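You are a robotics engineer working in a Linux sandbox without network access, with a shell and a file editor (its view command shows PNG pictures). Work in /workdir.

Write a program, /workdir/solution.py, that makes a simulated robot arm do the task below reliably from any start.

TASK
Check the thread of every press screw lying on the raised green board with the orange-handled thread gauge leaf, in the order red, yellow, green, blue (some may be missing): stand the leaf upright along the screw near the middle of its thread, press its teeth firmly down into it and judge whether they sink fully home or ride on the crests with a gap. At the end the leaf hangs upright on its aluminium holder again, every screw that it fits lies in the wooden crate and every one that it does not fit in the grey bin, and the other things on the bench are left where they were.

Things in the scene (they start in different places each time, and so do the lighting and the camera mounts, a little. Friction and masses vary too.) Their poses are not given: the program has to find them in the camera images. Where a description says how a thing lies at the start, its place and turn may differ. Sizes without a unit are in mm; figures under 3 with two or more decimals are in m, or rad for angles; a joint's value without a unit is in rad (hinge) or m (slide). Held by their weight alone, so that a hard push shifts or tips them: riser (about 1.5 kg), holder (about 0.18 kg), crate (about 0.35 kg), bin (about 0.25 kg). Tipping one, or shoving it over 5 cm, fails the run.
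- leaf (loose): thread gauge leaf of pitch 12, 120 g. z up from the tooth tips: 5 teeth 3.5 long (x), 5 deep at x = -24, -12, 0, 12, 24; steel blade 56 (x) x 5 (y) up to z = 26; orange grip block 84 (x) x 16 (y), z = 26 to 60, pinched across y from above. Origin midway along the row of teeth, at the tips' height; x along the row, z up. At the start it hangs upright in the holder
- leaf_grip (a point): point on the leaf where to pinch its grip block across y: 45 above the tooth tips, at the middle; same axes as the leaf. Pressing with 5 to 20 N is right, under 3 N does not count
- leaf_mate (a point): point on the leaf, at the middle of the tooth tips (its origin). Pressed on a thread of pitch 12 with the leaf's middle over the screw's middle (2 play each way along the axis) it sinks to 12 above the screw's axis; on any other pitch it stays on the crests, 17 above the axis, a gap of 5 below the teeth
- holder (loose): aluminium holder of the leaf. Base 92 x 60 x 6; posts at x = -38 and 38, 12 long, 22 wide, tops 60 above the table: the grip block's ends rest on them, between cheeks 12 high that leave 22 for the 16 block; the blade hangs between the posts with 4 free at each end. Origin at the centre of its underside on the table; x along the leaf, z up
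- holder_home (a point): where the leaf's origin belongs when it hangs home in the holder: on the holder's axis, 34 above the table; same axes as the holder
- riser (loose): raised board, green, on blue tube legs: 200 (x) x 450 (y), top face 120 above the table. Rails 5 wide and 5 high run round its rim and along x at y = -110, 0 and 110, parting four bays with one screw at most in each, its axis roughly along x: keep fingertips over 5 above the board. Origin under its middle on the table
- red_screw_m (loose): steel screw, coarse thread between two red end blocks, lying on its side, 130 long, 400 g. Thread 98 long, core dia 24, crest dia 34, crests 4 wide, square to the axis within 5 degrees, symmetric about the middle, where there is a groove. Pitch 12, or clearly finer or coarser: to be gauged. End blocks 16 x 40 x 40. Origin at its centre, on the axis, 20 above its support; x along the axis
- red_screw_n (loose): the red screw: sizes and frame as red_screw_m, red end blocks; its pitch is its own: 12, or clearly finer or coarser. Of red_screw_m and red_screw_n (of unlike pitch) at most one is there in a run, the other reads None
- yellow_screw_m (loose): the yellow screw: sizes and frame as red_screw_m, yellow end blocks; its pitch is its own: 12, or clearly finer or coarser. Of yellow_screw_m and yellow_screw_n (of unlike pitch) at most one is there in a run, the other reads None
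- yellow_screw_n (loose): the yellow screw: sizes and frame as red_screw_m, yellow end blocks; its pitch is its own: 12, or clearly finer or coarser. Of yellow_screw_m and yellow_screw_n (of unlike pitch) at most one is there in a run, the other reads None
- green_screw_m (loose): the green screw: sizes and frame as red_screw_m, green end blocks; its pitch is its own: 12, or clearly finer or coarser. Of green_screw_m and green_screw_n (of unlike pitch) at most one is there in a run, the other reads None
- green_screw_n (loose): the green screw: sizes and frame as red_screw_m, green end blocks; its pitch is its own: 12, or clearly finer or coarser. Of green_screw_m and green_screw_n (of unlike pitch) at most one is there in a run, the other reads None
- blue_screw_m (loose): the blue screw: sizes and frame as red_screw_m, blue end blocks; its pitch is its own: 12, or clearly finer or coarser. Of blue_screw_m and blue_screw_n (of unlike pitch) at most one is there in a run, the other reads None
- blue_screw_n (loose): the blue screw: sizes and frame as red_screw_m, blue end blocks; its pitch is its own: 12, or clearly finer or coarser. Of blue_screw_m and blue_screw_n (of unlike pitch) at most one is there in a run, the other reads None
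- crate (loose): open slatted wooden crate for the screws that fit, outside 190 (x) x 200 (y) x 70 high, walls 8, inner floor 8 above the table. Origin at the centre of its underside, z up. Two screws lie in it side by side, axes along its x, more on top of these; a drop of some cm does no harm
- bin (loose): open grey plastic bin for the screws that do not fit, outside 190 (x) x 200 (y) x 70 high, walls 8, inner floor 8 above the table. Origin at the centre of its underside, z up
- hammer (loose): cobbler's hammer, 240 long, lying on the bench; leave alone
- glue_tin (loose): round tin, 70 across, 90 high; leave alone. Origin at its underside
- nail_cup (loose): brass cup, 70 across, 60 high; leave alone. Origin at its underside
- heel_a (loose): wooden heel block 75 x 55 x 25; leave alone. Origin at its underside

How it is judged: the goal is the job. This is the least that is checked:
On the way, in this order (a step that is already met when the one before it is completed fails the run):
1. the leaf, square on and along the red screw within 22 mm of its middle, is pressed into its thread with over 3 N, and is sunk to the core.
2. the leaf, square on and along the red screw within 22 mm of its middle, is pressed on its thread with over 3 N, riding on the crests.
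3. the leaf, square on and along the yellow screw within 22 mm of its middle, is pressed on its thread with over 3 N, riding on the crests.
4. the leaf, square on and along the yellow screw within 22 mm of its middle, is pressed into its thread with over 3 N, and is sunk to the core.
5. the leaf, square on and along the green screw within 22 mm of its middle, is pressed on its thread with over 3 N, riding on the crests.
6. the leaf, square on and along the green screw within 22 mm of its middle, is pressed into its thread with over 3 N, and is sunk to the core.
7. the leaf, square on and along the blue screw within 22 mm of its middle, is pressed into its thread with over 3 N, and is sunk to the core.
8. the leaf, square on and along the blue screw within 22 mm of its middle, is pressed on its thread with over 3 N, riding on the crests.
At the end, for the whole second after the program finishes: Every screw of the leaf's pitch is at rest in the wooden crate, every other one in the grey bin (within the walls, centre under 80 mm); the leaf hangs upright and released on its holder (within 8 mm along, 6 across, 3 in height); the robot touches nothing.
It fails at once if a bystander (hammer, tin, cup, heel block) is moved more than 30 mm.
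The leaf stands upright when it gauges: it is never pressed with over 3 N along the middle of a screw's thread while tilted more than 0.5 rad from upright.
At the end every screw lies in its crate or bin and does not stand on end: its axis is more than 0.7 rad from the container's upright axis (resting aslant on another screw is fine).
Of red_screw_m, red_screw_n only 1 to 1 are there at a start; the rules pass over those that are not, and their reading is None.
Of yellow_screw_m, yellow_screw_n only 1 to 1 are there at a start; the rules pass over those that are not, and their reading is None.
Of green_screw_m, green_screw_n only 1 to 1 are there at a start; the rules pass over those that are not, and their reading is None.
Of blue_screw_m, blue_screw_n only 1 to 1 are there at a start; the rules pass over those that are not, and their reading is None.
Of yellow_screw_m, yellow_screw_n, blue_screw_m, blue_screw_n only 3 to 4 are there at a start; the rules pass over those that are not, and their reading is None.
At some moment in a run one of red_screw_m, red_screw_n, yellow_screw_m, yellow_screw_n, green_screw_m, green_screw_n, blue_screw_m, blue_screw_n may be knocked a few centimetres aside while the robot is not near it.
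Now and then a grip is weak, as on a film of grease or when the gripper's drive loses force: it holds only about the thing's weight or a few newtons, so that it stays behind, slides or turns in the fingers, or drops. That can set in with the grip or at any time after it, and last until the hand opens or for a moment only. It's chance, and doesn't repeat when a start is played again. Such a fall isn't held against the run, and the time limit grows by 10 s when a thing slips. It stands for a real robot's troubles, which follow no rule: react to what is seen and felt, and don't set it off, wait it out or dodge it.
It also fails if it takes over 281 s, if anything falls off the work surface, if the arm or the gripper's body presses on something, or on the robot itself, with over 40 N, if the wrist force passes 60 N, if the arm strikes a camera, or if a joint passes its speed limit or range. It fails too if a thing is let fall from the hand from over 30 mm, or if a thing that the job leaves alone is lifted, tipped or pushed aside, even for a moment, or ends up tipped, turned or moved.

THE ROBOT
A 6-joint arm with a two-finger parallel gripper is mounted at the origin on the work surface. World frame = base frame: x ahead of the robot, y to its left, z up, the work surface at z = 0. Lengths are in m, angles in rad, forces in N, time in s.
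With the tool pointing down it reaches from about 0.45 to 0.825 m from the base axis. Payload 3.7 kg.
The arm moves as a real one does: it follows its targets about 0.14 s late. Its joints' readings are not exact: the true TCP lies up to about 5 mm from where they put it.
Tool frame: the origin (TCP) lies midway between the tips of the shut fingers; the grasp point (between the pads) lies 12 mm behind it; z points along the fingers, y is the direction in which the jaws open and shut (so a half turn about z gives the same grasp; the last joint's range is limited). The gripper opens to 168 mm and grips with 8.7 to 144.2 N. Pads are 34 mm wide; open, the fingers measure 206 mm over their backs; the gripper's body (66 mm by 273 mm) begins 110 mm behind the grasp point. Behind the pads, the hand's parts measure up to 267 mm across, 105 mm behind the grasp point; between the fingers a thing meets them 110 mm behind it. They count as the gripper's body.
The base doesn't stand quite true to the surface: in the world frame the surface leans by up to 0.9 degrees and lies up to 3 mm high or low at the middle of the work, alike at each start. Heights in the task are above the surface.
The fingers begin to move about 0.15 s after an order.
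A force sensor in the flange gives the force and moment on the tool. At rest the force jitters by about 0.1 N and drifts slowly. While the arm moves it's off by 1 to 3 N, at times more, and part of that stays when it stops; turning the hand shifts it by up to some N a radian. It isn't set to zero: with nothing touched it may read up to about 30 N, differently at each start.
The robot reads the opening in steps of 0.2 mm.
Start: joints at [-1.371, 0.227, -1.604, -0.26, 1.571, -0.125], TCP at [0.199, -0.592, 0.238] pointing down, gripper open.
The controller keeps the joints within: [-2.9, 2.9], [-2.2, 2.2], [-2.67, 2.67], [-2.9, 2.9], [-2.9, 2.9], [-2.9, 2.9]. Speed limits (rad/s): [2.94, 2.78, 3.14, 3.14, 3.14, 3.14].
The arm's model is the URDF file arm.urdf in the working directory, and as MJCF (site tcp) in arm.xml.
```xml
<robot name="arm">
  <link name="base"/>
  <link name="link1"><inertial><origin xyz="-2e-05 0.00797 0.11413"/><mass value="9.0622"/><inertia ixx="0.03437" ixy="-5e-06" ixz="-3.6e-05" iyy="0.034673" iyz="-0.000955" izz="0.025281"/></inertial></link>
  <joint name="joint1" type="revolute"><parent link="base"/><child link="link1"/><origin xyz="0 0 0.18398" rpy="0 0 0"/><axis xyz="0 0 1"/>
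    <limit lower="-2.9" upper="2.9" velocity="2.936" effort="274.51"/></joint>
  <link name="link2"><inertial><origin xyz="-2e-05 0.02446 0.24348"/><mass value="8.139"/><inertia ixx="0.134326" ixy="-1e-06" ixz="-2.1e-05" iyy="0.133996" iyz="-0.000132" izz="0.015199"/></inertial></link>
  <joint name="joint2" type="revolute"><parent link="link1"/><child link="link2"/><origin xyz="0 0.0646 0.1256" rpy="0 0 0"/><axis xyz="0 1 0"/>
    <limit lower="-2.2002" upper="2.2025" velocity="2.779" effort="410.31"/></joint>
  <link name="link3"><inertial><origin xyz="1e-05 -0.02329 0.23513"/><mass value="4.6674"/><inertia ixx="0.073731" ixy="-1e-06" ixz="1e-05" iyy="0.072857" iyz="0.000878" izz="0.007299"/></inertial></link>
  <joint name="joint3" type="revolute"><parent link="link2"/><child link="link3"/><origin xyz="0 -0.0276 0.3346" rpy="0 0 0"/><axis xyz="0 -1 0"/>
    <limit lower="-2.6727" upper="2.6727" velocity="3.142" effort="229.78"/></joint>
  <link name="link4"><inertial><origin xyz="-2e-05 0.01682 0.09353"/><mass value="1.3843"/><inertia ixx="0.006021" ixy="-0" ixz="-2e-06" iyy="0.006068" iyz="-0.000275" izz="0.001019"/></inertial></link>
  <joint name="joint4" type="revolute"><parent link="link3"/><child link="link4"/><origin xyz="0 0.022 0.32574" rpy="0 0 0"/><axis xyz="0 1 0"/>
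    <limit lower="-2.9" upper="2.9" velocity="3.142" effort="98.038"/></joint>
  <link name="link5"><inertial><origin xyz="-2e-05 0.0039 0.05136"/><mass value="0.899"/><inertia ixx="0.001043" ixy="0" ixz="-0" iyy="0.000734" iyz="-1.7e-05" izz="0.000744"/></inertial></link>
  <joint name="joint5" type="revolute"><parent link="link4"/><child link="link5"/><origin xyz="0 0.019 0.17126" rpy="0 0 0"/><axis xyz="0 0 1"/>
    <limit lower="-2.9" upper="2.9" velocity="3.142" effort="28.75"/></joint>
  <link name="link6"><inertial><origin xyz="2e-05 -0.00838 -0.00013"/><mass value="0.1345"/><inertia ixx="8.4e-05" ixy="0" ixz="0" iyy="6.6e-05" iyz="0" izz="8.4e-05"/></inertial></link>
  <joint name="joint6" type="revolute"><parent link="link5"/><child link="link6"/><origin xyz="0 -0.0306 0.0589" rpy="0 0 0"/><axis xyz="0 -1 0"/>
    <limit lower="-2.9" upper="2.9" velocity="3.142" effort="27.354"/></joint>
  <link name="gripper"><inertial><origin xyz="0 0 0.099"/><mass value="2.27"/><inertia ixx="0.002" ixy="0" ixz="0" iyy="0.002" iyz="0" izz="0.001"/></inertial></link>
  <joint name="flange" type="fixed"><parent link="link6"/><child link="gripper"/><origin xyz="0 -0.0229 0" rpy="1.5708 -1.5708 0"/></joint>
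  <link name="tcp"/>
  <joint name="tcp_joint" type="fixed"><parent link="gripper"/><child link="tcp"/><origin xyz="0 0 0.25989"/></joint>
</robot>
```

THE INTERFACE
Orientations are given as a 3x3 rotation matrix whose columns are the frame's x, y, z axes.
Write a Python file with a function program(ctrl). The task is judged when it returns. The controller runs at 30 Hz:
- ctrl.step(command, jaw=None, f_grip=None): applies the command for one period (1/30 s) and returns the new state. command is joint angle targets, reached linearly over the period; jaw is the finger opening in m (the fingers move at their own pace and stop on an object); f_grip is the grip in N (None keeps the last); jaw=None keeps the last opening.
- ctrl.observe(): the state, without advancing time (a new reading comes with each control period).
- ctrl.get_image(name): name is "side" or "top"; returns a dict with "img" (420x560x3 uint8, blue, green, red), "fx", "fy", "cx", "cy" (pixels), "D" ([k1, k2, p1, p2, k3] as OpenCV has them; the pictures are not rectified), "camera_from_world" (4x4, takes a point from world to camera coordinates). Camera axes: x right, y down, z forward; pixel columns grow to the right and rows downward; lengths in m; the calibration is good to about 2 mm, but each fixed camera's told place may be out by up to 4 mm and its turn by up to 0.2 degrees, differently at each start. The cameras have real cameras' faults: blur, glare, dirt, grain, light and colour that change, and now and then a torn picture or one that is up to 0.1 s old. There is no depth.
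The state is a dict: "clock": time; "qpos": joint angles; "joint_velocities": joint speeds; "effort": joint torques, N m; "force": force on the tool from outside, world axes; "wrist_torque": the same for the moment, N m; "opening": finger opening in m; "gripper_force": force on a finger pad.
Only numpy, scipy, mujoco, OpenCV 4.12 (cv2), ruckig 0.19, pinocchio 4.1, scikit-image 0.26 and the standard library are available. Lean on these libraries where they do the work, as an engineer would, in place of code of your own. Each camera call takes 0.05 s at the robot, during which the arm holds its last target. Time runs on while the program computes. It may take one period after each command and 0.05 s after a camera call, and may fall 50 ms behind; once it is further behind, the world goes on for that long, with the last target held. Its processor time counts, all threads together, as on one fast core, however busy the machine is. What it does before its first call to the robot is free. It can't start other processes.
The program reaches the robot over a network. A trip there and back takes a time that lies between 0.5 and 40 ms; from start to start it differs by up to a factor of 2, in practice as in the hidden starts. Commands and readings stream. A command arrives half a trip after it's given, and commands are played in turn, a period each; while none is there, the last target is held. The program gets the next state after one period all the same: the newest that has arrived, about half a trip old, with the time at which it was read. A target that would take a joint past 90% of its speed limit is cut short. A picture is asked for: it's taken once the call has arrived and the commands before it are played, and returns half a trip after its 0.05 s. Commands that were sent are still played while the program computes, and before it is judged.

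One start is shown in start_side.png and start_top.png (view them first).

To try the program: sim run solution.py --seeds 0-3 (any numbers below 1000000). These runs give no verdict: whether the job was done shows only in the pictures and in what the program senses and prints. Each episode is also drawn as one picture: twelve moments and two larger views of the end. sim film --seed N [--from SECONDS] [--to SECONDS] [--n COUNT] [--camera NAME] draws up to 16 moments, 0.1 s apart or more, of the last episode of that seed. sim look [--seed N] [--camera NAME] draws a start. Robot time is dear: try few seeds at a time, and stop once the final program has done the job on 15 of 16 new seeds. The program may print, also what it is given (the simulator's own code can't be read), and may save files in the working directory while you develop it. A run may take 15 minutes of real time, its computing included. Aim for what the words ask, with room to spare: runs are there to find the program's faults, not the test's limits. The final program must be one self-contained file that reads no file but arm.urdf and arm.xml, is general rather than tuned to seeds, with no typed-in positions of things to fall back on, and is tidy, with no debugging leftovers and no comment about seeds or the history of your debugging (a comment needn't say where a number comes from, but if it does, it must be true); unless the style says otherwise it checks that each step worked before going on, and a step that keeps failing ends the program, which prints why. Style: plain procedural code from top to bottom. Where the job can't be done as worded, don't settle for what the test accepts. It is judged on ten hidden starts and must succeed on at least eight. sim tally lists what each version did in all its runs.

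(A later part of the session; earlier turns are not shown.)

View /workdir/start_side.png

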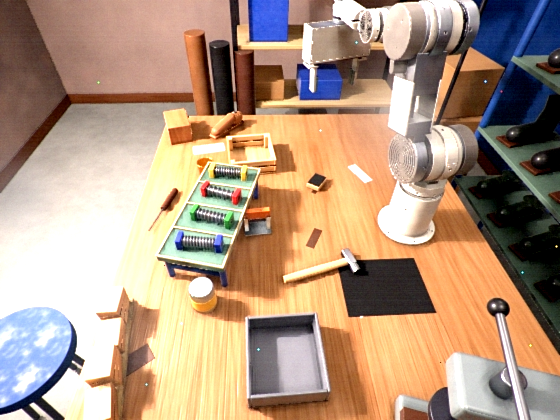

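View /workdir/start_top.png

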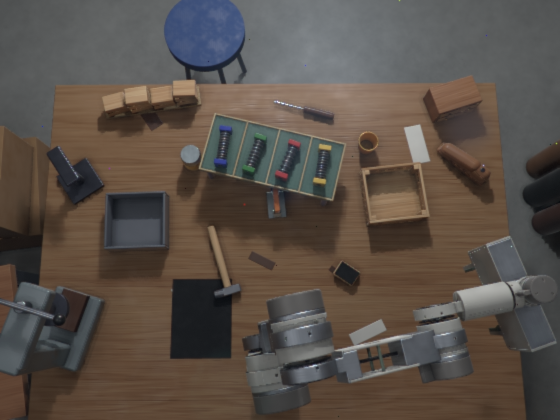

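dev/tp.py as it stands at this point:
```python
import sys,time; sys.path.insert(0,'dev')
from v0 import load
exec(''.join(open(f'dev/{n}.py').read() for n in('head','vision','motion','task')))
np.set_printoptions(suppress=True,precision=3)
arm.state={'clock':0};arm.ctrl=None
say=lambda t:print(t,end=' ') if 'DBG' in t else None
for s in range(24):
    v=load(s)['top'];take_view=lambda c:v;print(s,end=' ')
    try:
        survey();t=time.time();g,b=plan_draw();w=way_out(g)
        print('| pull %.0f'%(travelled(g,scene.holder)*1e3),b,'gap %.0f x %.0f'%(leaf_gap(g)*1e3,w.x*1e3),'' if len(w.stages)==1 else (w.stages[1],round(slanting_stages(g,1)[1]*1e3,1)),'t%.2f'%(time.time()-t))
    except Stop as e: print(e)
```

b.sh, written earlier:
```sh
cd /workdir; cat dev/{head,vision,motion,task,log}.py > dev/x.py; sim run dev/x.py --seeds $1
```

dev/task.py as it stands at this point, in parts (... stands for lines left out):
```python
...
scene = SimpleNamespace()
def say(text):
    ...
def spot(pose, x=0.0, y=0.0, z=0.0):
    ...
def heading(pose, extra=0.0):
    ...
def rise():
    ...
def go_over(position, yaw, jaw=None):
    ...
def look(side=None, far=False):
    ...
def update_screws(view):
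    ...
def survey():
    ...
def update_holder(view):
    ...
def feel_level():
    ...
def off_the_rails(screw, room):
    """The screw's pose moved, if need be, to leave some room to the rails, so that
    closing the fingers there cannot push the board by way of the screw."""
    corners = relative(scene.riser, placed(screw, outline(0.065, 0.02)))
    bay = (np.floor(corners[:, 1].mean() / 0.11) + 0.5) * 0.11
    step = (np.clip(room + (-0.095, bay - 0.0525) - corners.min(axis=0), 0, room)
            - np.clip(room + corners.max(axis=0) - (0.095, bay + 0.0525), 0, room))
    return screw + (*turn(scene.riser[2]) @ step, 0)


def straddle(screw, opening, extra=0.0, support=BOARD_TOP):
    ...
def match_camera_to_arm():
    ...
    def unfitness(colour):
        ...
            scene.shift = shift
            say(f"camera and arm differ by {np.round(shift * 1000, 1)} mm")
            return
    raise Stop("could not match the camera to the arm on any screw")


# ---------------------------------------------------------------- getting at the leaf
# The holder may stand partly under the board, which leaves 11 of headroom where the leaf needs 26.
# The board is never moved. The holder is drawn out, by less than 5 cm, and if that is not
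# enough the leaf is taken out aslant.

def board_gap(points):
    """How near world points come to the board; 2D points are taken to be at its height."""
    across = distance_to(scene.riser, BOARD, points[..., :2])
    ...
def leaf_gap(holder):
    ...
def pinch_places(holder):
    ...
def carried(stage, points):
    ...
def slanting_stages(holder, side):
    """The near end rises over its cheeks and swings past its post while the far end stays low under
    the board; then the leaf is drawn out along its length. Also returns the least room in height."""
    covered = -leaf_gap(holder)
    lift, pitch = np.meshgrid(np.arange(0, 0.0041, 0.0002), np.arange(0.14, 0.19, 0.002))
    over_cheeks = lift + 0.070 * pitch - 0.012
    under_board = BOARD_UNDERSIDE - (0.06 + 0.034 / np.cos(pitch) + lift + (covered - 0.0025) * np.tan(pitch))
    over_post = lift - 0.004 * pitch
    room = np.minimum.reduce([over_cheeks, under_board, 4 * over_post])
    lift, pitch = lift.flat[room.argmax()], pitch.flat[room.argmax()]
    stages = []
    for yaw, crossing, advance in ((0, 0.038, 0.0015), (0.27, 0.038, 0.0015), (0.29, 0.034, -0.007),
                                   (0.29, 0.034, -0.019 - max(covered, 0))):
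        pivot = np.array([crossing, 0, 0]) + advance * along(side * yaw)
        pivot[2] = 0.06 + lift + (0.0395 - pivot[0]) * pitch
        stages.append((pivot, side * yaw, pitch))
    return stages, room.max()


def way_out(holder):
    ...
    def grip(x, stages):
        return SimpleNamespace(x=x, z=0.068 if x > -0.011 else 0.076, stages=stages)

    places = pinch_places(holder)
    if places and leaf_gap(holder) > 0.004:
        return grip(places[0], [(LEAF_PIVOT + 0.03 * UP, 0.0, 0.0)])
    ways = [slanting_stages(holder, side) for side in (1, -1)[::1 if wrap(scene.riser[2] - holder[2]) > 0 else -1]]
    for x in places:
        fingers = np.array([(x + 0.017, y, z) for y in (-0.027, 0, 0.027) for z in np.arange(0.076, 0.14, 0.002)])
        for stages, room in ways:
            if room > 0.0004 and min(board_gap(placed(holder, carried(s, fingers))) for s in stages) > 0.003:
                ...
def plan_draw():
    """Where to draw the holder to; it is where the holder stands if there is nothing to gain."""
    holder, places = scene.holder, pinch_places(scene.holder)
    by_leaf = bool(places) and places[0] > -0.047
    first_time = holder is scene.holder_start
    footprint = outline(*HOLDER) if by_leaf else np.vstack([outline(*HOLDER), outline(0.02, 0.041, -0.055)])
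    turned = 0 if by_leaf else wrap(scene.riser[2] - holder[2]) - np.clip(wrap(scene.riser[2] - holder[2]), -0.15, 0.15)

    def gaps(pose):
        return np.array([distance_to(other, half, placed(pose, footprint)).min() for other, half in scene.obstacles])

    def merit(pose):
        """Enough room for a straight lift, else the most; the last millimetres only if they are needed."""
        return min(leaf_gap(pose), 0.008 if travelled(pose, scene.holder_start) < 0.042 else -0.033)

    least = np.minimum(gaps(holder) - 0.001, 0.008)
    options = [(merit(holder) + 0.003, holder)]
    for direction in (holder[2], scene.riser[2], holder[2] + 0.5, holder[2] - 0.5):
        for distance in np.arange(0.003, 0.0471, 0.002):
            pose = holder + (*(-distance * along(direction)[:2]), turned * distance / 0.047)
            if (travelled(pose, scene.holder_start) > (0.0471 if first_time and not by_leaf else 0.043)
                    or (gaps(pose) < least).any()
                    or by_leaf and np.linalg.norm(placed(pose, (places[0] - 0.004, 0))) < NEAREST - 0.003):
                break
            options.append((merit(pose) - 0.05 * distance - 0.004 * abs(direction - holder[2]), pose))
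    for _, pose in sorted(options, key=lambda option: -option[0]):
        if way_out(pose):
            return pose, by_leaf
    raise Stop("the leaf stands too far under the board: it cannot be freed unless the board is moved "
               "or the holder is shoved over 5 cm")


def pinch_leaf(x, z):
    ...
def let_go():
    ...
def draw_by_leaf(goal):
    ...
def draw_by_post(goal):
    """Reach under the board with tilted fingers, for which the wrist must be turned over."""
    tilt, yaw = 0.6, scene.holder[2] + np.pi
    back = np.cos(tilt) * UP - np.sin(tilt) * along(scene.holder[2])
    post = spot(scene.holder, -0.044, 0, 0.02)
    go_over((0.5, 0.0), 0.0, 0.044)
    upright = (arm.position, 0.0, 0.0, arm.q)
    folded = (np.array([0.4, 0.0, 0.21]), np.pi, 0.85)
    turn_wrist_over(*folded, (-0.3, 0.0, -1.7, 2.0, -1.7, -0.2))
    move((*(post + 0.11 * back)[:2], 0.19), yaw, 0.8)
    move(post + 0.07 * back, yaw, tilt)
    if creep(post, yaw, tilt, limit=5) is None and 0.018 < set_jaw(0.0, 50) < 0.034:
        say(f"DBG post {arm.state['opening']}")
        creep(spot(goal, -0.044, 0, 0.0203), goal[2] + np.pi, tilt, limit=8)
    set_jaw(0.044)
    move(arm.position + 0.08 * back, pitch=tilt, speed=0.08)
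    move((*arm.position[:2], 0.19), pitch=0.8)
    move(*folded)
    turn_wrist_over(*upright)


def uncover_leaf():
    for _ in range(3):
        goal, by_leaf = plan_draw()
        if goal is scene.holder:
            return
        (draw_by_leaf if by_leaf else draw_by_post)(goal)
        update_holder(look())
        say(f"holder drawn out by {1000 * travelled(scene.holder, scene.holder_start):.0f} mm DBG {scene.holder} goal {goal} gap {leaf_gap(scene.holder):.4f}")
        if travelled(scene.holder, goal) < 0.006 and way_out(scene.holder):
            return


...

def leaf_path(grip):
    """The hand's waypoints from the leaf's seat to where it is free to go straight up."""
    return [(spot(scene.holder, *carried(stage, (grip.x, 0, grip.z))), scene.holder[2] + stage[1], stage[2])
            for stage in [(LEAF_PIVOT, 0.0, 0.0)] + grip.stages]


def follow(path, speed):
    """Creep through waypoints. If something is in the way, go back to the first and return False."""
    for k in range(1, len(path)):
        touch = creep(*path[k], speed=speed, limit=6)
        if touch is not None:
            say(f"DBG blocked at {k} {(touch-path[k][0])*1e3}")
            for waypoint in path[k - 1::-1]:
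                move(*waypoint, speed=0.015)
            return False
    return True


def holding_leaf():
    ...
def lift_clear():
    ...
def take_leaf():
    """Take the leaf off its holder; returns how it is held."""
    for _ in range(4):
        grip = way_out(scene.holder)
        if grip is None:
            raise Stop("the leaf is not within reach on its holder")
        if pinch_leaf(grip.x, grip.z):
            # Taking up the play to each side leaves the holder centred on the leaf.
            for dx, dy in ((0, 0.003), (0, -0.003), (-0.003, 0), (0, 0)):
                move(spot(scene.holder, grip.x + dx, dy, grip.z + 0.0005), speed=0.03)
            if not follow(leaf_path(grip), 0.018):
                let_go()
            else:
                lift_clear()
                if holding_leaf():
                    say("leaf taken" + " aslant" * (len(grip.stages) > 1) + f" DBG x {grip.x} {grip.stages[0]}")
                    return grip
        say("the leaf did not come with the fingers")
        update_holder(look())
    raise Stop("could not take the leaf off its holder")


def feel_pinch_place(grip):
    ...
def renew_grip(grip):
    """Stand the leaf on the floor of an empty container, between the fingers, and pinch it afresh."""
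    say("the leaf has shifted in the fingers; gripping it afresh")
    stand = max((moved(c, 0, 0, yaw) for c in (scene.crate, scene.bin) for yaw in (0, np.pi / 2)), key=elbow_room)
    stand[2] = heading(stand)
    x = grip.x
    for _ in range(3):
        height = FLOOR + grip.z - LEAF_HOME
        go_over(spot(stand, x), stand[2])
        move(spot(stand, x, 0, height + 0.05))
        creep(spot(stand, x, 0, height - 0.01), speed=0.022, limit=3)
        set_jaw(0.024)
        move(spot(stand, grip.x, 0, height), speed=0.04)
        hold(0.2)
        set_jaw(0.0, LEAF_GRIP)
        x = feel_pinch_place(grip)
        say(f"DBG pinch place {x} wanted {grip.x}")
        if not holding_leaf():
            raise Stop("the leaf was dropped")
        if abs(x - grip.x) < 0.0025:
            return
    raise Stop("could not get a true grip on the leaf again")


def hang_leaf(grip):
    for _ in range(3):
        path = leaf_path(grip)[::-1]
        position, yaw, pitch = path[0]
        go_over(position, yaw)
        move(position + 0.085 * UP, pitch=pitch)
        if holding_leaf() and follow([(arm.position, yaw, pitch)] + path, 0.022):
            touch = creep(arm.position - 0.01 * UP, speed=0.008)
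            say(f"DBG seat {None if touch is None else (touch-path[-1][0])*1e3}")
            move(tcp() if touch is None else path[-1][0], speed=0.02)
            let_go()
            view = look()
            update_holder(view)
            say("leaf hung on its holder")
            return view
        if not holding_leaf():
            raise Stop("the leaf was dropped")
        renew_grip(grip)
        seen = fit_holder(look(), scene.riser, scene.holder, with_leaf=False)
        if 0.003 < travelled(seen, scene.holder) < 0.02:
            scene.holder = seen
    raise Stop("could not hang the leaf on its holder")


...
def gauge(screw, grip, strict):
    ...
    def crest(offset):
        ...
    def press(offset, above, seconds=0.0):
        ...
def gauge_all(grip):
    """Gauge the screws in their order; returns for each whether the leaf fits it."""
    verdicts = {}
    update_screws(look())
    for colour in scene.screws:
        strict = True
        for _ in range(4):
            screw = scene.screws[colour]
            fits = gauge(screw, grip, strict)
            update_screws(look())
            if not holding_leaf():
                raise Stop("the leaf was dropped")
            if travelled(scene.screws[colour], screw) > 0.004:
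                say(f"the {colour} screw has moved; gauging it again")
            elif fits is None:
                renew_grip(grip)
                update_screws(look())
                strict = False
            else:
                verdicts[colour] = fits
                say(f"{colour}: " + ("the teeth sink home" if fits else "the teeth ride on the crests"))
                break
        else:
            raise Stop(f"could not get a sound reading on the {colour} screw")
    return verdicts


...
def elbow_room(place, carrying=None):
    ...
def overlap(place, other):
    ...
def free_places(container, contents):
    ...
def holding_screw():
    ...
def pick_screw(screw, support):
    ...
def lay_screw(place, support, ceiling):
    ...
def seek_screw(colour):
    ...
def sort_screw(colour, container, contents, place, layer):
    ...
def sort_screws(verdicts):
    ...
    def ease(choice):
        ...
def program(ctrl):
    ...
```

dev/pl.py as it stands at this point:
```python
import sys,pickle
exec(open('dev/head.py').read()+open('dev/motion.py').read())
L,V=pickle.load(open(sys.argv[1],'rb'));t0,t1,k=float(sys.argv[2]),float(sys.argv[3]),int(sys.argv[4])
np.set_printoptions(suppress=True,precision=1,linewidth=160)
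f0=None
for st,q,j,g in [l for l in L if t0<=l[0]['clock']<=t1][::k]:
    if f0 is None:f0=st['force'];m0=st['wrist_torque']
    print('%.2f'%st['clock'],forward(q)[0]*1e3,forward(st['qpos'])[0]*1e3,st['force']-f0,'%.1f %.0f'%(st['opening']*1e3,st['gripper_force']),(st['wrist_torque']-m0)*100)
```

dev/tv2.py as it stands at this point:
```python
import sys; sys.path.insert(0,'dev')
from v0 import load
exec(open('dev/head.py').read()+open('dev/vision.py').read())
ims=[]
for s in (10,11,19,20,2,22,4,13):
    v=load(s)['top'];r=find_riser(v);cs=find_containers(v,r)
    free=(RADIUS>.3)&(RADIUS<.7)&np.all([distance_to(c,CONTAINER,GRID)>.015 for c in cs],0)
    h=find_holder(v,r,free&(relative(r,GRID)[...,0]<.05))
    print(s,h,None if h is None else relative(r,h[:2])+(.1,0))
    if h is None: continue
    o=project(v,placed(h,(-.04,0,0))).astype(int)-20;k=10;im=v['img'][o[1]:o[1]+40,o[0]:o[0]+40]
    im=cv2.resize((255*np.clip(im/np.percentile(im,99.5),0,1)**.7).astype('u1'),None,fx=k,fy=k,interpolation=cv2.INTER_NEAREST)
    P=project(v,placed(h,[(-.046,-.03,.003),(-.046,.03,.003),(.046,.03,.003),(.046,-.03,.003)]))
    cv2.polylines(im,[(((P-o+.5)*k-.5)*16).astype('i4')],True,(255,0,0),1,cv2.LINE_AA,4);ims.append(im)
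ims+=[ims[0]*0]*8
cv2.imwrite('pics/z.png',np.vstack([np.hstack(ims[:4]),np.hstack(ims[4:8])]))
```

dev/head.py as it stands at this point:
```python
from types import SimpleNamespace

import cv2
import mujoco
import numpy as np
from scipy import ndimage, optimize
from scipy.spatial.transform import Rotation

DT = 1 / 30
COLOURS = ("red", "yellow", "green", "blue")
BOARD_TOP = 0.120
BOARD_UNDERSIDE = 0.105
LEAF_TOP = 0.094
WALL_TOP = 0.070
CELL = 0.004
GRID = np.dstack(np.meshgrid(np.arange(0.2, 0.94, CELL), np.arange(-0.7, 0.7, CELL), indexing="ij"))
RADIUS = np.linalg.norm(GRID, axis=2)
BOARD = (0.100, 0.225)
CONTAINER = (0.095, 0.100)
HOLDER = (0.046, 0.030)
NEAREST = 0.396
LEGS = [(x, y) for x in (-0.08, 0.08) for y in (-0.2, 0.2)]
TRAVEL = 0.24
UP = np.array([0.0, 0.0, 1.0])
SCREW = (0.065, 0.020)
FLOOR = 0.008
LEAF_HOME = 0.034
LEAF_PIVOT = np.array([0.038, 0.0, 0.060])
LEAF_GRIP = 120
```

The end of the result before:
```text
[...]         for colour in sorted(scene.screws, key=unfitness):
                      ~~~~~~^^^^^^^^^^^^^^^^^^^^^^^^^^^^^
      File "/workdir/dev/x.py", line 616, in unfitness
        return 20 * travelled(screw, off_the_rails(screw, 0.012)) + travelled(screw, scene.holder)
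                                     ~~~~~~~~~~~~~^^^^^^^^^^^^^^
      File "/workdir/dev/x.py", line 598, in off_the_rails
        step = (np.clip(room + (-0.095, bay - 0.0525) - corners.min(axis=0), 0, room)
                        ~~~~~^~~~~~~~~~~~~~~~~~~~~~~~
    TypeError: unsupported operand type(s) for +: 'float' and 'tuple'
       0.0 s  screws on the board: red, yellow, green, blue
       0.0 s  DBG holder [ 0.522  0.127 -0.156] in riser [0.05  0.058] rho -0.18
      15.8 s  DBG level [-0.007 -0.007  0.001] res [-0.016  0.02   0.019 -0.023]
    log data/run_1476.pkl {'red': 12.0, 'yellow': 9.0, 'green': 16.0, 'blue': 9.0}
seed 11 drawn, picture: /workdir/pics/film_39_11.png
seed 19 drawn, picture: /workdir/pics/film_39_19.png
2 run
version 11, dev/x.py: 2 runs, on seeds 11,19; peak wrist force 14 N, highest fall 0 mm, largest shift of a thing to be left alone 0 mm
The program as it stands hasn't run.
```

```bash
cd /workdir; python - <<'E'
s=open('dev/task.py').read()
s=s.replace("np.clip(room + (-0.095, bay - 0.0525) - corners.min(axis=0), 0, room)","np.clip(room - corners.min(axis=0) + (-0.095, bay - 0.0525), 0, room)")
open('dev/task.py','w').write(s)
E
bash dev/b.sh 11,19; sim tally | tail -2
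```

```text
seed 11: ran (113.27 s, 5.72 s of it while the program computed)
  peaks (forces smoothed over 0.04 s; joint_speed as a share of its limit): {'wrist_N': 15.7, 'joint_speed': 0.69}
  printed:
       0.0 s  screws on the board: red, yellow, green, blue
       0.0 s  DBG holder [ 0.523 -0.02   0.03 ] in riser [ 0.031 -0.067] rho -0.04
      15.7 s  DBG level [-0.007 -0.007  0.001] res [-0.022  0.021  0.032 -0.031]
      30.2 s  DBG yellow shifted [-1.896 -2.952] 0.00011964996129401606 [ 12.375 -56.077]
      30.2 s  DBG green shifted [40.295  8.278] -0.03099068512678934 [  29.957 -147.693]
      30.2 s  camera and arm differ by [1.9 2.9] mm
      41.6 s  DBG post 0.021056
      51.5 s  holder drawn out by 38 mm DBG [ 0.485 -0.02   0.016] goal [ 0.482 -0.021  0.03 ] gap -0.0359
      59.7 s  DBG blocked at 1 [-1.     0.255 -1.989]
      63.8 s  the leaf did not come with the fingers
      74.4 s  DBG blocked at 1 [-0.836  0.219 -1.896]
      78.5 s  the leaf did not come with the fingers
      89.1 s  DBG blocked at 1 [-0.618  0.23  -1.334]
      93.3 s  the leaf did not come with the fingers
     103.9 s  DBG blocked at 1 [-0.635  0.247 -1.324]
     108.1 s  the leaf did not come with the fingers
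     110.5 s  stopped: could not take the leaf off its holder
    log data/run_62708.pkl {'red': 15.9, 'yellow': 9.0, 'green': 12.0, 'blue': 12.0}
seed 19: ran (109.48 s, 5.87 s of it while the program computed)
  peaks (forces smoothed over 0.04 s; joint_speed as a share of its limit): {'wrist_N': 15.42, 'joint_speed': 0.9}
  printed:
       0.0 s  screws on the board: red, yellow, green, blue
       0.0 s  DBG holder [ 0.522  0.127 -0.156] in riser [0.05  0.058] rho -0.18
      15.8 s  DBG level [-0.007 -0.007  0.001] res [-0.016  0.02   0.019 -0.023]
      29.9 s  DBG green shifted [2.24  4.309] -0.002124622962159539 [-1.53  60.866]
      29.9 s  DBG blue shifted [-25.223 -23.497] -0.021498845352389523 [-27.689 -77.956]
      29.9 s  camera and arm differ by [-3.4 -3.4] mm
      41.7 s  DBG post 0.021504
      52.3 s  holder drawn out by 47 mm DBG [ 0.48   0.147 -0.204] goal [ 0.478  0.143 -0.19 ] gap -0.0460
      61.0 s  DBG blocked at 1 [-1.784  0.222 -3.995]
      64.5 s  the leaf did not come with the fingers
      74.3 s  DBG blocked at 1 [-1.484  0.124 -3.41 ]
      77.9 s  the leaf did not come with the fingers
      87.7 s  DBG blocked at 1 [-1.711  0.189 -3.972]
      91.2 s  the leaf did not come with the fingers
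     100.9 s  DBG blocked at 1 [-1.504  0.147 -3.451]
     104.6 s  the leaf did not come with the fingers
     106.6 s  stopped: could not take the leaf off its holder
    log data/run_1476.pkl {'red': 12.0, 'yellow': 9.0, 'green': 16.0, 'blue': 9.0}
seed 11 drawn, picture: /workdir/pics/film_41_11.png
seed 19 drawn, picture: /workdir/pics/film_41_19.png
2 run
version 12, dev/x.py: 2 runs, on seeds 11,19; peak wrist force 16 N, highest fall 0 mm, largest shift of a thing to be left alone 5 mm
The program as it stands hasn't run.
```

```bash
cd /workdir; python dev/pl.py data/run_62708.pkl 58.2 60.2 2;echo;  python dev/pl.py data/run_1476.pkl 59.4 61.5 2; python - <<'E'
import pickle
exec(open('dev/head.py').read()+open('dev/vision.py').read())
for f in ('62708','1476'):
  L,V=pickle.load(open(f'data/run_{f}.pkl','rb'))
  for v in V: v['img']=v['img'].astype('f4'); print(round(v['t'],1),(find_riser(v)*1e3).round(1))
  Q=np.array([l[1] for l in L]);d=abs(np.diff(Q,axis=0))*30/[2.94,2.78,3.14,3.14,3.14,3.14];i=np.where(d.max(1)>.68)[0]
  print([(round(L[k][0]['clock'],1),int(d[k].argmax()),round(float(d[k].max()),2)) for k in i])
E
```

```text
58.20 [448.9 -17.3  74.3] [450.4 -19.1  74.1] [0. 0. 0.] 15.5 120 [0. 0. 0.]
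58.27 [450.8 -17.3  74.3] [449.3 -18.3  74.2] [-1.1 -0.3  0.7] 15.9 16 [ 2.7  7.4 -0.8]
58.33 [451.7 -17.3  74.3] [449.6 -17.7  74.5] [-0.9  0.1 -0. ] 15.9 8 [ 2.5 11.9  0.1]
58.40 [451.7 -17.3  74.3] [450.6 -17.4  74.7] [-0.3  0.   1.7] 15.9 7 [ 3.  -3.1  0.3]
58.47 [451.7 -17.3  74.3] [451.3 -17.3  74.5] [-0.4 -0.   0.9] 15.9 7 [ 1.9 -5.2  0.6]
58.53 [451.7 -17.3  74.3] [451.4 -17.2  74.1] [-0.4 -0.8  1. ] 15.9 7 [ 2.2 -0.6  0.4]
58.60 [451.7 -17.3  74.3] [451.5 -17.2  74.1] [-0.4 -0.6  1.1] 15.9 7 [ 2.7 -1.1  0.3]
58.67 [452.  -17.3  74.8] [451.5 -17.2  74.1] [-0.6 -0.9  1. ] 15.9 7 [ 2.6 -2.1  0.8]
58.73 [452.4 -17.3  75.9] [451.2 -17.1  73.9] [-0.4 -1.3  2.5] 15.9 7 [-4.9 -8.  -0.2]
58.80 [452.8 -17.3  77. ] [450.9 -17.   74. ] [-0.8 -0.6  0.1] 15.9 7 [ 0.4  3.9 -0.1]
58.87 [453.3 -17.2  78.1] [451.6 -17.   75.2] [-0.8 -0.6  0.2] 15.5 120 [ 2.7 -6.2  0.6]
58.93 [453.7 -17.2  79.2] [452.6 -17.   76.8] [-0.7 -0.8  0.3] 15.5 120 [  2.  -13.    0.8]
59.00 [454.2 -17.2  80.3] [453.4 -17.   78.3] [-0.9 -0.4  0.4] 15.5 120 [  2.  -16.8   0.7]
59.07 [454.6 -17.2  81.4] [453.9 -17.   79.5] [-0.8 -0.8 -0.5] 15.5 120 [  2.2 -19.8   0.7]
59.13 [455.1 -17.2  82.5] [454.4 -17.   80.6] [ 0.3 -0.5  0.5] 15.5 120 [  2.6 -23.3   0.4]
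59.20 [455.5 -17.2  83.6] [454.8 -17.   81.6] [-0.4 -1.  -0. ] 15.5 120 [  2.9 -27.5   0.7]
59.27 [456.  -17.2  84.6] [455.2 -17.   82.7] [-0.5  0.1  0.2] 15.5 120 [  2.1 -31.3   0.5]
59.33 [456.4 -17.2  85.7] [455.6 -16.9  83.8] [-0.2  0.2  0. ] 15.5 120 [  3.5 -35.7   1.3]
59.40 [456.8 -17.2  86.8] [456.  -16.9  84.8] [-1.4 -0.2 -2.3] 15.5 120 [  2.7 -13.    0.9]
59.47 [457.3 -17.2  87.9] [455.9 -16.9  85.5] [-2.5 -1.  -3.6] 15.5 120 [-3.9  1.   0.8]
59.53 [457.1 -17.2  87.4] [455.8 -16.9  86.2] [-3.3 -1.  -6.1] 15.5 120 [-5.8 32.   0.3]
59.60 [457.1 -17.2  87.4] [456.4 -16.9  86.6] [-3.1 -0.8 -6.5] 15.5 120 [-13.6  35.9   0.9]
59.67 [457.1 -17.2  87.4] [456.5 -16.9  86.4] [-2.1 -1.2 -4.4] 15.5 120 [-18.7  -9.9   1.7]
59.73 [457.1 -17.2  87.4] [456.5 -16.9  86.6] [ 1.1 -1.7 -9.9] 15.5 120 [ -27.4 -112.2    2.9]
59.80 [457.1 -17.2  87.4] [456.5 -16.9  86.8] [  2.8  -1.4 -12.4] 15.5 120 [ -21.3 -144.9    2.9]
59.87 [457.1 -17.2  87.4] [456.5 -16.9  86.9] [  2.7  -1.  -13.4] 15.5 120 [ -14.4 -141.6    1.5]
59.93 [457.  -17.2  87.3] [456.5 -16.9  86.9] [  2.2  -0.8 -13.8] 15.5 120 [ -11.6 -123.7    2.4]
60.00 [457.  -17.2  87.3] [456.5 -16.9  86.9] [  1.2  -1.  -13.1] 15.5 120 [ -10.3 -103.5    2. ]
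60.07 [457.  -17.2  87.2] [456.5 -16.9  86.9] [  1.   -0.1 -13.5] 15.5 120 [  1.4 -93.    1.4]
60.13 [456.9 -17.2  87. ] [456.5 -16.9  86.8] [  0.9   0.  -13.9] 15.5 120 [  4.2 -84.    1.2]
60.20 [456.9 -17.2  86.9] [456.6 -16.9  86.8] [  0.7  -0.1 -13.3] 15.5 120 [ 11.6 -79.2   0.7]

59.42 [436.7 148.5  73.3] [437.5 153.3  73.4] [0. 0. 0.] 15.2 120 [0. 0. 0.]
59.48 [436.5 148.6  73.3] [437.2 151.3  73.3] [-0.8 -0.7 -0.8] 15.2 120 [-12.5   4.1   0.6]
59.55 [435.1 150.8  73.3] [436.9 149.6  73.4] [-1.  -1.3 -0. ] 15.2 120 [-22.3   2.5   0.1]
59.62 [434.3 151.9  73.3] [436.4 149.4  73.5] [-0.2 -1.3  0.2] 15.2 120 [-23.2  -1.8  -0.1]
59.68 [435.3 151.7  73.3] [435.5 150.3  73.5] [-0.3 -1.3 -0.3] 15.2 120 [-10.7   6.4  -0.4]
59.75 [437.1 151.3  73.3] [435.  151.3  73.5] [-0.7 -0.1  0.8] 15.2 120 [-5.7  7.6 -0.9]
59.82 [437.3 151.3  73.3] [435.4 151.6  73.4] [-0.6 -1.4 -0.2] 15.2 120 [-15.5   6.8  -0.1]
59.88 [437.3 151.3  73.3] [436.3 151.7  73.4] [ 0.  -0.9 -0.5] 15.2 120 [-11.4  -1.9   0.3]
59.95 [437.3 151.3  73.3] [436.7 151.7  73.1] [-0.3 -0.6 -0.3] 15.2 120 [-9.3  0.6  0.7]
60.02 [437.3 151.3  73.3] [436.7 151.7  73. ] [-0.6 -0.4 -0.3] 15.2 120 [-10.2   2.7  -0.2]
60.08 [437.3 151.3  73.3] [436.8 151.6  73. ] [-0.9 -0.8 -0.5] 15.2 120 [-11.9   3.2  -0.3]
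60.15 [437.7 151.2  74.3] [436.8 151.5  73. ] [-1.  -0.4  0.4] 15.2 120 [-7.5  2.5 -0.3]
60.22 [438.1 151.1  75.4] [436.4 151.3  72.7] [-1.3 -0.8  2.9] 15.2 120 [-11.5 -27.4   2.9]
60.28 [438.5 151.1  76.5] [436.9 151.3  73.6] [-1.6 -0.8  1.9] 15.2 120 [-12.3  -1.8  -1.3]
60.35 [438.9 151.   77.6] [437.7 151.1  74.9] [-0.9 -0.8  0.2] 15.2 120 [-10.9  -8.3   0.2]
60.42 [439.3 150.9  78.7] [438.3 150.9  76.1] [-1.  -0.3 -0.7] 15.2 120 [-12.9 -10.9  -0.4]
60.48 [439.8 150.8  79.8] [438.8 150.8  77.3] [-1.  -0.3 -0.2] 15.2 120 [-13.2 -15.    0.6]
60.55 [440.2 150.7  80.8] [439.3 150.7  78.6] [-0.5 -0.9 -0.3] 15.2 120 [-14.  -18.1   0.2]
60.62 [440.6 150.6  81.9] [439.9 150.6  80.1] [-0.1 -0.8 -0.1] 15.2 120 [-15.1 -23.5  -0.7]
60.68 [441.  150.5  83. ] [440.5 150.6  81.3] [-0.5 -0.8 -0.5] 15.2 120 [-15.3 -28.    0.4]
60.75 [441.4 150.5  84.1] [440.5 150.5  82.2] [-1.2 -0.5 -3.5] 15.2 120 [ 1.  -6.  -0.3]
60.82 [441.8 150.4  85.2] [440.3 150.6  82.8] [-1.7  0.4 -6.2] 15.2 120 [16.4  5.4 -0.4]
60.88 [441.4 150.5  84.1] [440.4 150.6  83.4] [-4.9  1.  -9.3] 15.2 120 [32.6 84.3 -1.8]
60.95 [441.4 150.5  84.1] [441.  150.4  83.5] [ -2.8   1.6 -10.7] 15.2 120 [32.5 11.5 -0.9]
61.02 [441.4 150.5  84.1] [440.9 150.4  83.4] [-1.4  1.8 -9.1] 15.2 120 [ 47.9 -43.   -1.2]
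61.08 [441.4 150.5  84.1] [440.9 150.4  83.4] [-0.6  1.7 -9.8] 15.2 120 [ 46.7 -50.   -1.5]
61.15 [441.4 150.5  84.1] [440.9 150.4  83.5] [ -0.7   0.8 -11.2] 15.2 120 [ 29.7 -54.3  -0.8]
61.22 [441.4 150.5  84. ] [440.9 150.4  83.6] [ -0.3   0.7 -11.7] 15.2 120 [ 30.7 -52.6  -0.8]
61.28 [441.4 150.5  83.9] [441.  150.4  83.6] [ -0.4   0.4 -12.1] 15.2 120 [ 27.6 -47.4  -1.4]
61.35 [441.3 150.5  83.8] [441.  150.4  83.6] [ -0.4   0.7 -12.3] 15.2 120 [ 24.1 -40.6  -1.6]
61.42 [441.2 150.5  83.6] [441.  150.4  83.5] [ -0.9   0.9 -13. ] 15.2 120 [ 21.2 -33.2  -2.5]
61.48 [441.2 150.5  83.4] [441.  150.4  83.4] [ -0.9   0.1 -13.3] 15.2 120 [ 17.6 -32.   -1.7]
0.3 [591.9  46.1 -13.2]
30.4 [592.5  46.1 -10.1]
51.8 [592.4  46.1 -10.3]
66.5 [593.1  46.1 -10. ]
81.2 [594.2  46.2  -9. ]
96.0 [595.3  46.3  -7.3]
110.8 [596.1  46.4  -7. ]
[(34.4, 4, 0.68), (34.4, 4, 0.69), (34.4, 4, 0.69), (34.5, 4, 0.7), (34.5, 4, 0.7), (34.5, 4, 0.7), (34.6, 4, 0.7), (34.6, 4, 0.69), (34.6, 4, 0.69), (34.7, 4, 0.68), (48.0, 4, 0.68), (48.0, 4, 0.69), (48.1, 4, 0.69), (48.1, 4, 0.7), (48.1, 4, 0.7), (48.2, 4, 0.7), (48.2, 4, 0.7), (48.2, 4, 0.69), (48.3, 4, 0.69), (48.3, 4, 0.68)]
0.3 [ 550.4   56.  -340.4]
30.1 [ 550.3   56.  -340.5]
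52.6 [ 550.4   56.  -340.3]
66.8 [ 551.    55.7 -340.5]
80.3 [ 551.7   55.4 -342.2]
93.5 [ 552.3   55.2 -341.9]
106.9 [ 553.2   55.  -343.1]
[(34.1, 4, 0.68), (34.1, 4, 0.69), (34.1, 4, 0.69), (34.2, 4, 0.7), (34.2, 4, 0.7), (34.2, 4, 0.7), (34.3, 4, 0.7), (34.3, 4, 0.69), (34.3, 4, 0.69), (34.4, 4, 0.68), (36.0, 0, 0.73), (36.0, 0, 0.8), (36.1, 0, 0.84), (36.1, 0, 0.83), (36.1, 0, 0.79), (36.2, 0, 0.73), (47.0, 0, 0.78), (47.1, 0, 0.86), (47.1, 0, 0.91), (47.1, 0, 0.94), (47.2, 0, 0.92), (47.2, 0, 0.85), (47.2, 0, 0.76), (48.8, 4, 0.68), (48.9, 4, 0.69), (48.9, 4, 0.69), (48.9, 4, 0.7), (49.0, 4, 0.7), (49.0, 4, 0.7), (49.0, 4, 0.7), (49.1, 4, 0.69), (49.1, 4, 0.69), (49.1, 4, 0.68)]
```

```bash
cd /workdir; python - <<'E'
import pickle
exec(open('dev/head.py').read()+open('dev/motion.py').read())
np.set_printoptions(suppress=True,precision=1,linewidth=160)
for f,t0,t1 in (('62708',58.6,60.3),('1476',60,61.5)):
  L,V=pickle.load(open(f'data/run_{f}.pkl','rb'))
  for st,q,j,g in [l for l in L if t0<=l[0]['clock']<=t1][::2]:
    o=[]
    for qq in (q,st['qpos']):
        p,r=forward(qq); o+=[p[2]*1e3,-np.arcsin(r[2,0])*1e3,(p+r@(.04,0,-.018))[2]*1e3,(p+r@(.076,0,.016))[2]*1e3]
    print('%.2f'%st['clock'],np.array(o),st['force'])
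E
```

```text
58.60 [74.3 -0.  92.3 58.3 74.1  0.3 92.  58. ] [-7.1  6.6 -7.2]
58.67 [74.8  7.2 92.5 58.3 74.1  0.4 92.  58. ] [-7.3  6.3 -7.3]
58.73 [75.9 21.7 93.  58.3 73.9  3.9 91.7 57.6] [-7.1  5.9 -5.9]
58.80 [77.  36.2 93.5 58.3 74.  14.6 91.4 56.9] [-7.5  6.6 -8.2]
58.87 [78.1 50.6 94.  58.3 75.2 26.6 92.1 57.2] [-7.5  6.6 -8.1]
58.93 [79.2 65.1 94.5 58.3 76.8 38.9 93.2 57.8] [-7.4  6.4 -8. ]
59.00 [80.3 79.5 95.  58.3 78.3 52.  94.2 58.4] [-7.6  6.8 -7.9]
59.07 [81.4 94.  95.5 58.3 79.5 66.1 94.8 58.5] [-7.6  6.4 -8.8]
59.13 [ 82.5 108.5  96.   58.3  80.6  80.5  95.3  58.5] [-6.4  6.7 -7.8]
59.20 [ 83.6 122.9  96.5  58.4  81.6  95.1  95.8  58.5] [-7.2  6.2 -8.3]
59.27 [ 84.6 137.4  97.   58.4  82.7 109.6  96.2  58.5] [-7.2  7.3 -8.2]
59.33 [ 85.7 151.8  97.5  58.4  83.8 124.1  96.7  58.5] [-6.9  7.3 -8.3]
59.40 [ 86.8 166.3  98.   58.5  84.8 138.8  97.1  58.5] [ -8.2   7.  -10.6]
59.47 [ 87.9 180.8  98.4  58.5  85.5 154.6  97.2  58. ] [ -9.2   6.2 -11.9]
59.53 [ 87.4 173.5  98.2  58.5  86.2 170.3  97.2  57.6] [-10.    6.2 -14.4]
59.60 [ 87.4 173.5  98.2  58.5  86.6 178.   97.2  57.4] [ -9.9   6.3 -14.8]
59.67 [ 87.4 173.5  98.2  58.5  86.4 177.5  97.1  57.3] [ -8.9   6.  -12.7]
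59.73 [ 87.4 173.5  98.2  58.5  86.6 176.3  97.3  57.5] [ -5.6   5.5 -18.2]
59.80 [ 87.4 173.5  98.2  58.5  86.8 175.5  97.5  57.8] [ -3.9   5.8 -20.7]
59.87 [ 87.4 173.2  98.2  58.5  86.9 175.2  97.6  57.9] [ -4.    6.1 -21.7]
59.93 [ 87.3 172.7  98.2  58.5  86.9 175.   97.7  57.9] [ -4.6   6.4 -22.1]
60.00 [ 87.3 171.9  98.1  58.5  86.9 174.6  97.7  57.9] [ -5.6   6.1 -21.4]
60.07 [ 87.2 170.7  98.1  58.5  86.9 173.9  97.7  58. ] [ -5.8   7.  -21.8]
60.13 [ 87.  169.   98.   58.5  86.8 172.8  97.7  58. ] [ -5.8   7.2 -22.2]
60.20 [ 86.9 166.8  98.   58.5  86.8 171.3  97.7  58.1] [ -6.1   7.1 -21.6]
60.27 [ 86.6 164.1  97.9  58.4  86.7 169.3  97.7  58.1] [ -5.9   7.5 -21.9]
60.02 [73.3  0.  91.3 57.3 73.   0.7 90.9 56.9] [ -6.  -11.8  11.4]
60.08 [73.3  0.  91.3 57.3 73.   0.6 91.  57. ] [ -6.3 -12.2  11.1]
60.15 [74.3 13.5 91.8 57.3 73.   1.2 90.9 56.9] [ -6.4 -11.8  12. ]
60.22 [75.4 27.1 92.3 57.4 72.7  8.5 90.4 56.1] [ -6.7 -12.2  14.5]
60.28 [76.5 40.6 92.9 57.4 73.6 18.7 90.9 56.2] [ -7.  -12.2  13.5]
60.35 [77.6 54.2 93.4 57.5 74.9 30.5 91.7 56.6] [ -6.3 -12.2  11.8]
60.42 [78.7 67.7 93.9 57.6 76.1 43.3 92.4 56.8] [ -6.4 -11.7  10.9]
60.48 [79.8 81.2 94.5 57.6 77.3 56.5 93.  57. ] [ -6.4 -11.7  11.4]
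60.55 [80.8 94.8 95.  57.7 78.6 69.4 93.8 57.4] [ -5.9 -12.3  11.4]
60.62 [ 81.9 108.3  95.5  57.8  80.1  82.1  94.7  57.9] [ -5.5 -12.2  11.5]
60.68 [ 83.  121.8  96.   57.9  81.3  95.3  95.4  58.2] [ -5.9 -12.3  11.2]
60.75 [ 84.1 135.4  96.5  58.   82.2 109.7  95.7  57.9] [ -6.6 -11.9   8.1]
60.82 [ 85.2 148.9  97.   58.1  82.8 124.8  95.7  57.4] [ -7.1 -11.    5.4]
60.88 [ 84.1 135.4  96.5  58.   83.4 138.   95.7  57.1] [-10.3 -10.4   2.3]
60.95 [ 84.1 135.4  96.5  58.   83.5 139.3  95.8  57.1] [-8.2 -9.9  1. ]
61.02 [ 84.1 135.4  96.5  58.   83.4 138.8  95.6  57. ] [-6.8 -9.6  2.5]
61.08 [ 84.1 135.4  96.5  58.   83.4 138.2  95.7  57. ] [-6.  -9.7  1.8]
61.15 [ 84.1 135.1  96.5  58.   83.5 137.7  95.8  57.2] [ -6.1 -10.6   0.5]
61.22 [ 84.  134.6  96.5  58.   83.6 137.2  95.9  57.3] [ -5.7 -10.7  -0.1]
61.28 [ 83.9 133.6  96.5  58.   83.6 136.6  96.   57.4] [ -5.8 -11.   -0.4]
61.35 [ 83.8 132.   96.4  57.9  83.6 135.6  96.   57.4] [ -5.8 -10.7  -0.7]
61.42 [ 83.6 129.8  96.3  57.9  83.5 134.3  96.   57.5] [ -6.2 -10.5  -1.4]
61.48 [ 83.4 126.9  96.2  57.9  83.4 132.4  96.   57.5] [ -6.3 -11.3  -1.7]
```

```bash
cd /workdir; cat > dev/e2.py <<'E'
def program(ctrl):
    connect(ctrl); survey(); scene.level=np.array([-.0068,-.007,.0007]); scene.shift=np.array([-.0069,.002])
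    for x in (-.016,):
        print(pinch_leaf(x,.076)); f0=steady_force(); p0=tcp(); m0=arm.state['wrist_torque']
        for k in range(100):
            command(arm.position+UP*.00015,arm.yaw); f=arm.state['force']-f0
            if k%3==0 or f[2]<-3: print(((tcp()-p0)*1e3).round(2),f.round(1),(arm.state['wrist_torque']-m0).round(2),round(arm.state['gripper_force']))
            if f[2]<-6: break
        move(p0,speed=.02); let_go()
E
cat dev/{head,vision,motion,task,e2}.py > dev/y.py; sim run dev/y.py --seeds 13
```

```text
seed 13: ran (13.58 s, 2.26 s of it while the program computed)
  peaks (forces smoothed over 0.04 s; joint_speed as a share of its limit): {'wrist_N': 13.16, 'joint_speed': 0.35}
  printed:
       0.0 s  screws on the board: red, yellow, green, blue
       0.0 s  DBG holder [0.49490899 0.05390824 0.0349009 ] in riser [-0.00990792 -0.00042374] rho -0.15
    True
    [0. 0. 0.] [ 0.  -0.2  0.3] [-0.01 -0.01 -0.  ] 120
    [ 0.07 -0.    0.15] [ 0.1 -0.3 -0.3] [0.   0.   0.01] 120
    [ 0.04 -0.    0.5 ] [-0.1 -0.3 -0.3] [-0.   -0.02  0.01] 120
    [-0.3   0.01  0.74] [-0.3 -0.4 -0.2] [-0.   -0.01  0.  ] 120
    [-0.57  0.03  1.  ] [-0.  -0.2 -0.3] [-0.    0.01  0.01] 120
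    [-0.4   0.02  1.57] [ 0.5 -0.3 -0.1] [-0.01 -0.01  0.01] 120
    [-0.18  0.01  2.18] [-0.2 -0.7 -0.3] [-0.01 -0.01  0.  ] 120
    [-0.09  0.01  2.69] [ 0.3 -0.1  0.2] [-0.01 -0.01  0.01] 120
    [-0.05  0.    3.17] [ 0.  -0.2 -0.4] [-0.   -0.01  0.01] 120
    [-0.02  0.    3.65] [-0.2  0.1 -0.3] [-0.   -0.02  0.01] 120
    [ 0.   -0.    4.11] [ 0.1 -0.3 -0.8] [ 0.   -0.02  0.01] 120
    [ 0.01 -0.    4.57] [-0.3  0.4 -0.8] [-0.01 -0.02  0.  ] 120
    [ 0.02 -0.    5.02] [-0.3 -0.1 -0.5] [ 0.   -0.02  0.  ] 120
    [ 0.02 -0.    5.47] [-0.3 -0.2 -0.1] [-0.   -0.03  0.  ] 120
    [-0.02  0.    5.74] [ 1.  -0.3 -3.7] [-0.   -0.23  0.01] 120
    [-0.16  0.01  5.76] [ 0.8 -0.4 -4.5] [-0.01 -0.25  0.01] 120
    [-0.3   0.01  5.79] [ 1.4 -0.4 -5.3] [-0.01 -0.3   0.01] 120
    [-0.41  0.02  5.82] [ 2.1 -0.3 -7. ] [-0.01 -0.42  0.02] 120
seed 13 drawn, picture: /workdir/pics/film_42_13.png
1 run
```

```bash
cd /workdir; sed -i 's/BOARD_UNDERSIDE = 0.105/BOARD_UNDERSIDE = 0.100/' dev/head.py; python - <<'E'
s=open('dev/task.py').read()
s=s.replace("leaves 11 of headroom","leaves 6 of headroom")
s=s.replace("< 0.042 else -0.033)","< 0.042 else -0.02)").replace("np.arange(0.003, 0.0471, 0.002)","np.arange(0.002, 0.0461, 0.002)").replace("distance / 0.047","distance / 0.046").replace("(0.0471 if first_time and not by_leaf else 0.043)","(0.0461 if first_time else 0.043)")
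s=s.replace("room = np.minimum.reduce([over_cheeks, under_board, 4 * over_post])","room = np.minimum.reduce([over_cheeks, under_board - 0.0003, 3 * over_post])").replace("np.arange(0, 0.0041, 0.0002)","np.arange(0, 0.0041, 0.0001)").replace("room > 0.0004","room > 0.0002")
s=s.replace("yaw, 0.8)\n    move(post + 0.07 * back, yaw, tilt)","yaw, 0.8, speed=0.1)\n    move(post + 0.07 * back, yaw, tilt, speed=0.1)").replace("0.19), pitch=0.8)\n    move(*folded)","0.19), pitch=0.8, speed=0.1)\n    move(*folded, speed=0.1)")
s=s.replace('''def follow(path, speed):
    """Creep through waypoints. If something is in the way, go back to the first and return False."""
    for k in range(1, len(path)):
        touch = creep(*path[k], speed=speed, limit=6)
''','''def follow(path):
    """Creep through waypoints. If something is in the way, go back to the first and return False."""
    for k in range(1, len(path)):
        upright = np.linalg.norm(path[k][0][:2] - path[k - 1][0][:2]) < 0.001
        touch = creep(*path[k], speed=0.022 if upright else 0.011, limit=4.5)
''').replace("follow(leaf_path(grip), 0.018)","follow(leaf_path(grip))").replace("+ path, 0.022)","+ path)").replace("    for _ in range(4):\n        grip = way_out","    for _ in range(3):\n        grip = way_out")
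open('dev/task.py','w').write(s)
s=open('dev/log.py').read()
s=s.replace("        name=","""        G=0;w=[]
        for i,(st,q,j,g) in enumerate(L):
            if j is not None: J=j;since=i
            if g is not None: G=g
            if G and J==0 and i-since>8 and .01<st['opening']<.14 and st['gripper_force']<.5*G and abs(st['opening']-L[i-3][0]['opening'])<.001: w.append((round(st['clock'],1),round(st['gripper_force'])))
        if w: print('WEAK',w[0],w[-1],len(w))
        name=""")
open('dev/log.py','w').write(s)
E
python dev/tp.py | cut -d'|' -f2 | cut -c1-150 | sed -n '5p;11,12p;18,22p'; bash dev/b.sh 11,4; sim tally | tail -2
```

```text
 pull 40 True gap -3 x -2 ((array([0.039, 0.   , 0.062]), 0.27, np.float64(0.18800000000000006)), np.float64(3.1)) t0.04
10 DBG holder [ 0.479 -0.002 -0.07 ] in riser [0.041 0.042] rho 0.26 the leaf stands too far under the board: it cannot be freed unless the board is m
 pull 46 False gap -28 x -25 ((array([ 0.039, -0.   ,  0.061]), -0.27, np.float64(0.16400000000000003)), np.float64(0.2)) t0.06
 pull 42 True gap 4 x 0 ((array([0.039, 0.   , 0.063]), 0.27, np.float64(0.18800000000000006)), np.float64(3.7)) t0.04
 pull 42 True gap 9 x 0  t0.04
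19 DBG holder [ 0.523  0.128 -0.153] in riser [0.05  0.058] rho -0.19 the leaf stands too far under the board: it cannot be freed unless the board is 
20 DBG holder [ 0.513 -0.117  0.034] in riser [ 0.055 -0.053] rho -0.37 the leaf stands too far under the board: it cannot be freed unless the board i
 pull 36 True gap 9 x 0  t0.04
seed 11: ran (55.24 s, 4.54 s of it while the program computed)
  peaks (forces smoothed over 0.04 s; joint_speed as a share of its limit): {'wrist_N': 12.14, 'joint_speed': 0.69}
  printed:
       0.0 s  screws on the board: red, yellow, green, blue
       0.0 s  DBG holder [ 0.523 -0.02   0.036] in riser [ 0.032 -0.067] rho -0.05
      15.7 s  DBG level [-0.007 -0.007  0.001] res [-0.022  0.021  0.032 -0.031]
      30.2 s  DBG yellow shifted [-2.273 -2.748] -0.0003277820448126974 [ 11.999 -55.872]
      30.2 s  DBG green shifted [39.529  8.634] -0.03424846427076145 [  29.16  -147.413]
      30.2 s  camera and arm differ by [2.3 2.7] mm
      42.0 s  DBG post 0.02128
      52.6 s  holder drawn out by 42 mm DBG [ 0.481 -0.02   0.036] goal [ 0.477 -0.022  0.036] gap -0.0320
      52.6 s  stopped: the leaf stands too far under the board: it cannot be freed unless the board is moved or the holder is shoved over 5 cm
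    log data/run_62708.pkl {'red': 15.9, 'yellow': 9.0, 'green': 12.0, 'blue': 12.0}
seed 4: ran (169.97 s, 8.43 s of it while the program computed)
  peaks (forces smoothed over 0.04 s; joint_speed as a share of its limit): {'wrist_N': 17.95, 'joint_speed': 0.58}
  printed:
       0.0 s  screws on the board: red, green, blue
       0.0 s  DBG holder [ 0.465 -0.012 -0.096] in riser [0.001 0.066] rho 0.01
      12.6 s  DBG level [-0.007 -0.007  0.001] res [ 0.006 -0.006 -0.   ]
      26.9 s  DBG green shifted [-1.96  -5.532] -0.0059792643626068315 [-5.249 51.706]
      26.9 s  camera and arm differ by [2.6 5.3] mm
      40.5 s  holder drawn out by 39 mm DBG [ 0.426 -0.008 -0.1  ] goal [ 0.425 -0.008 -0.096] gap -0.0037
      56.1 s  leaf taken aslant DBG x -0.003 (array([0.04 , 0.   , 0.062]), 0, 0.18800000000000006)
      71.2 s  DBG load [-2.2  0.3  9.2]
      71.2 s  DBG {0.0: -0.73, 4.8: -0.84, -4.8: -0.91, 2.4: -0.83, -2.4: -0.86} [-0.064]
      73.2 s  red: the teeth ride on the crests
      83.1 s  DBG load [-1.6  0.7  9.1]
      84.2 s  DBG {0.0: -5.56, 4.8: -0.65} [-0.021 -0.005]
      86.3 s  green: the teeth sink home
      96.6 s  DBG load [-1.5 -0.4  9.5]
      97.7 s  DBG {0.0: -5.6, 4.8: -0.69} [-0.029  0.001]
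      99.7 s  blue: the teeth sink home
     115.5 s  DBG seat [ 1.082 -0.221 -0.289]
     119.4 s  leaf hung on its holder
     133.4 s  DBG put [ 0.576 -0.72  18.399]
     134.4 s  blue screw is in the crate
     148.8 s  DBG put [ 0.768  0.316 18.609]
     149.8 s  red screw is in the bin
     164.6 s  DBG put [ 0.728 -0.797 18.497]
     165.6 s  green screw is in the crate
     167.5 s  done
    log data/run_235134.pkl {'red': 16.2, 'green': 12.0, 'blue': 12.1}
seed 4 drawn, picture: /workdir/pics/film_44_4.png
seed 11 drawn, picture: /workdir/pics/film_44_11.png
2 run
version 14, dev/x.py: 2 runs, on seeds 4,11; peak wrist force 18 N, highest fall 0 mm, largest shift of a thing to be left alone 1 mm
The program as it stands hasn't run.
```

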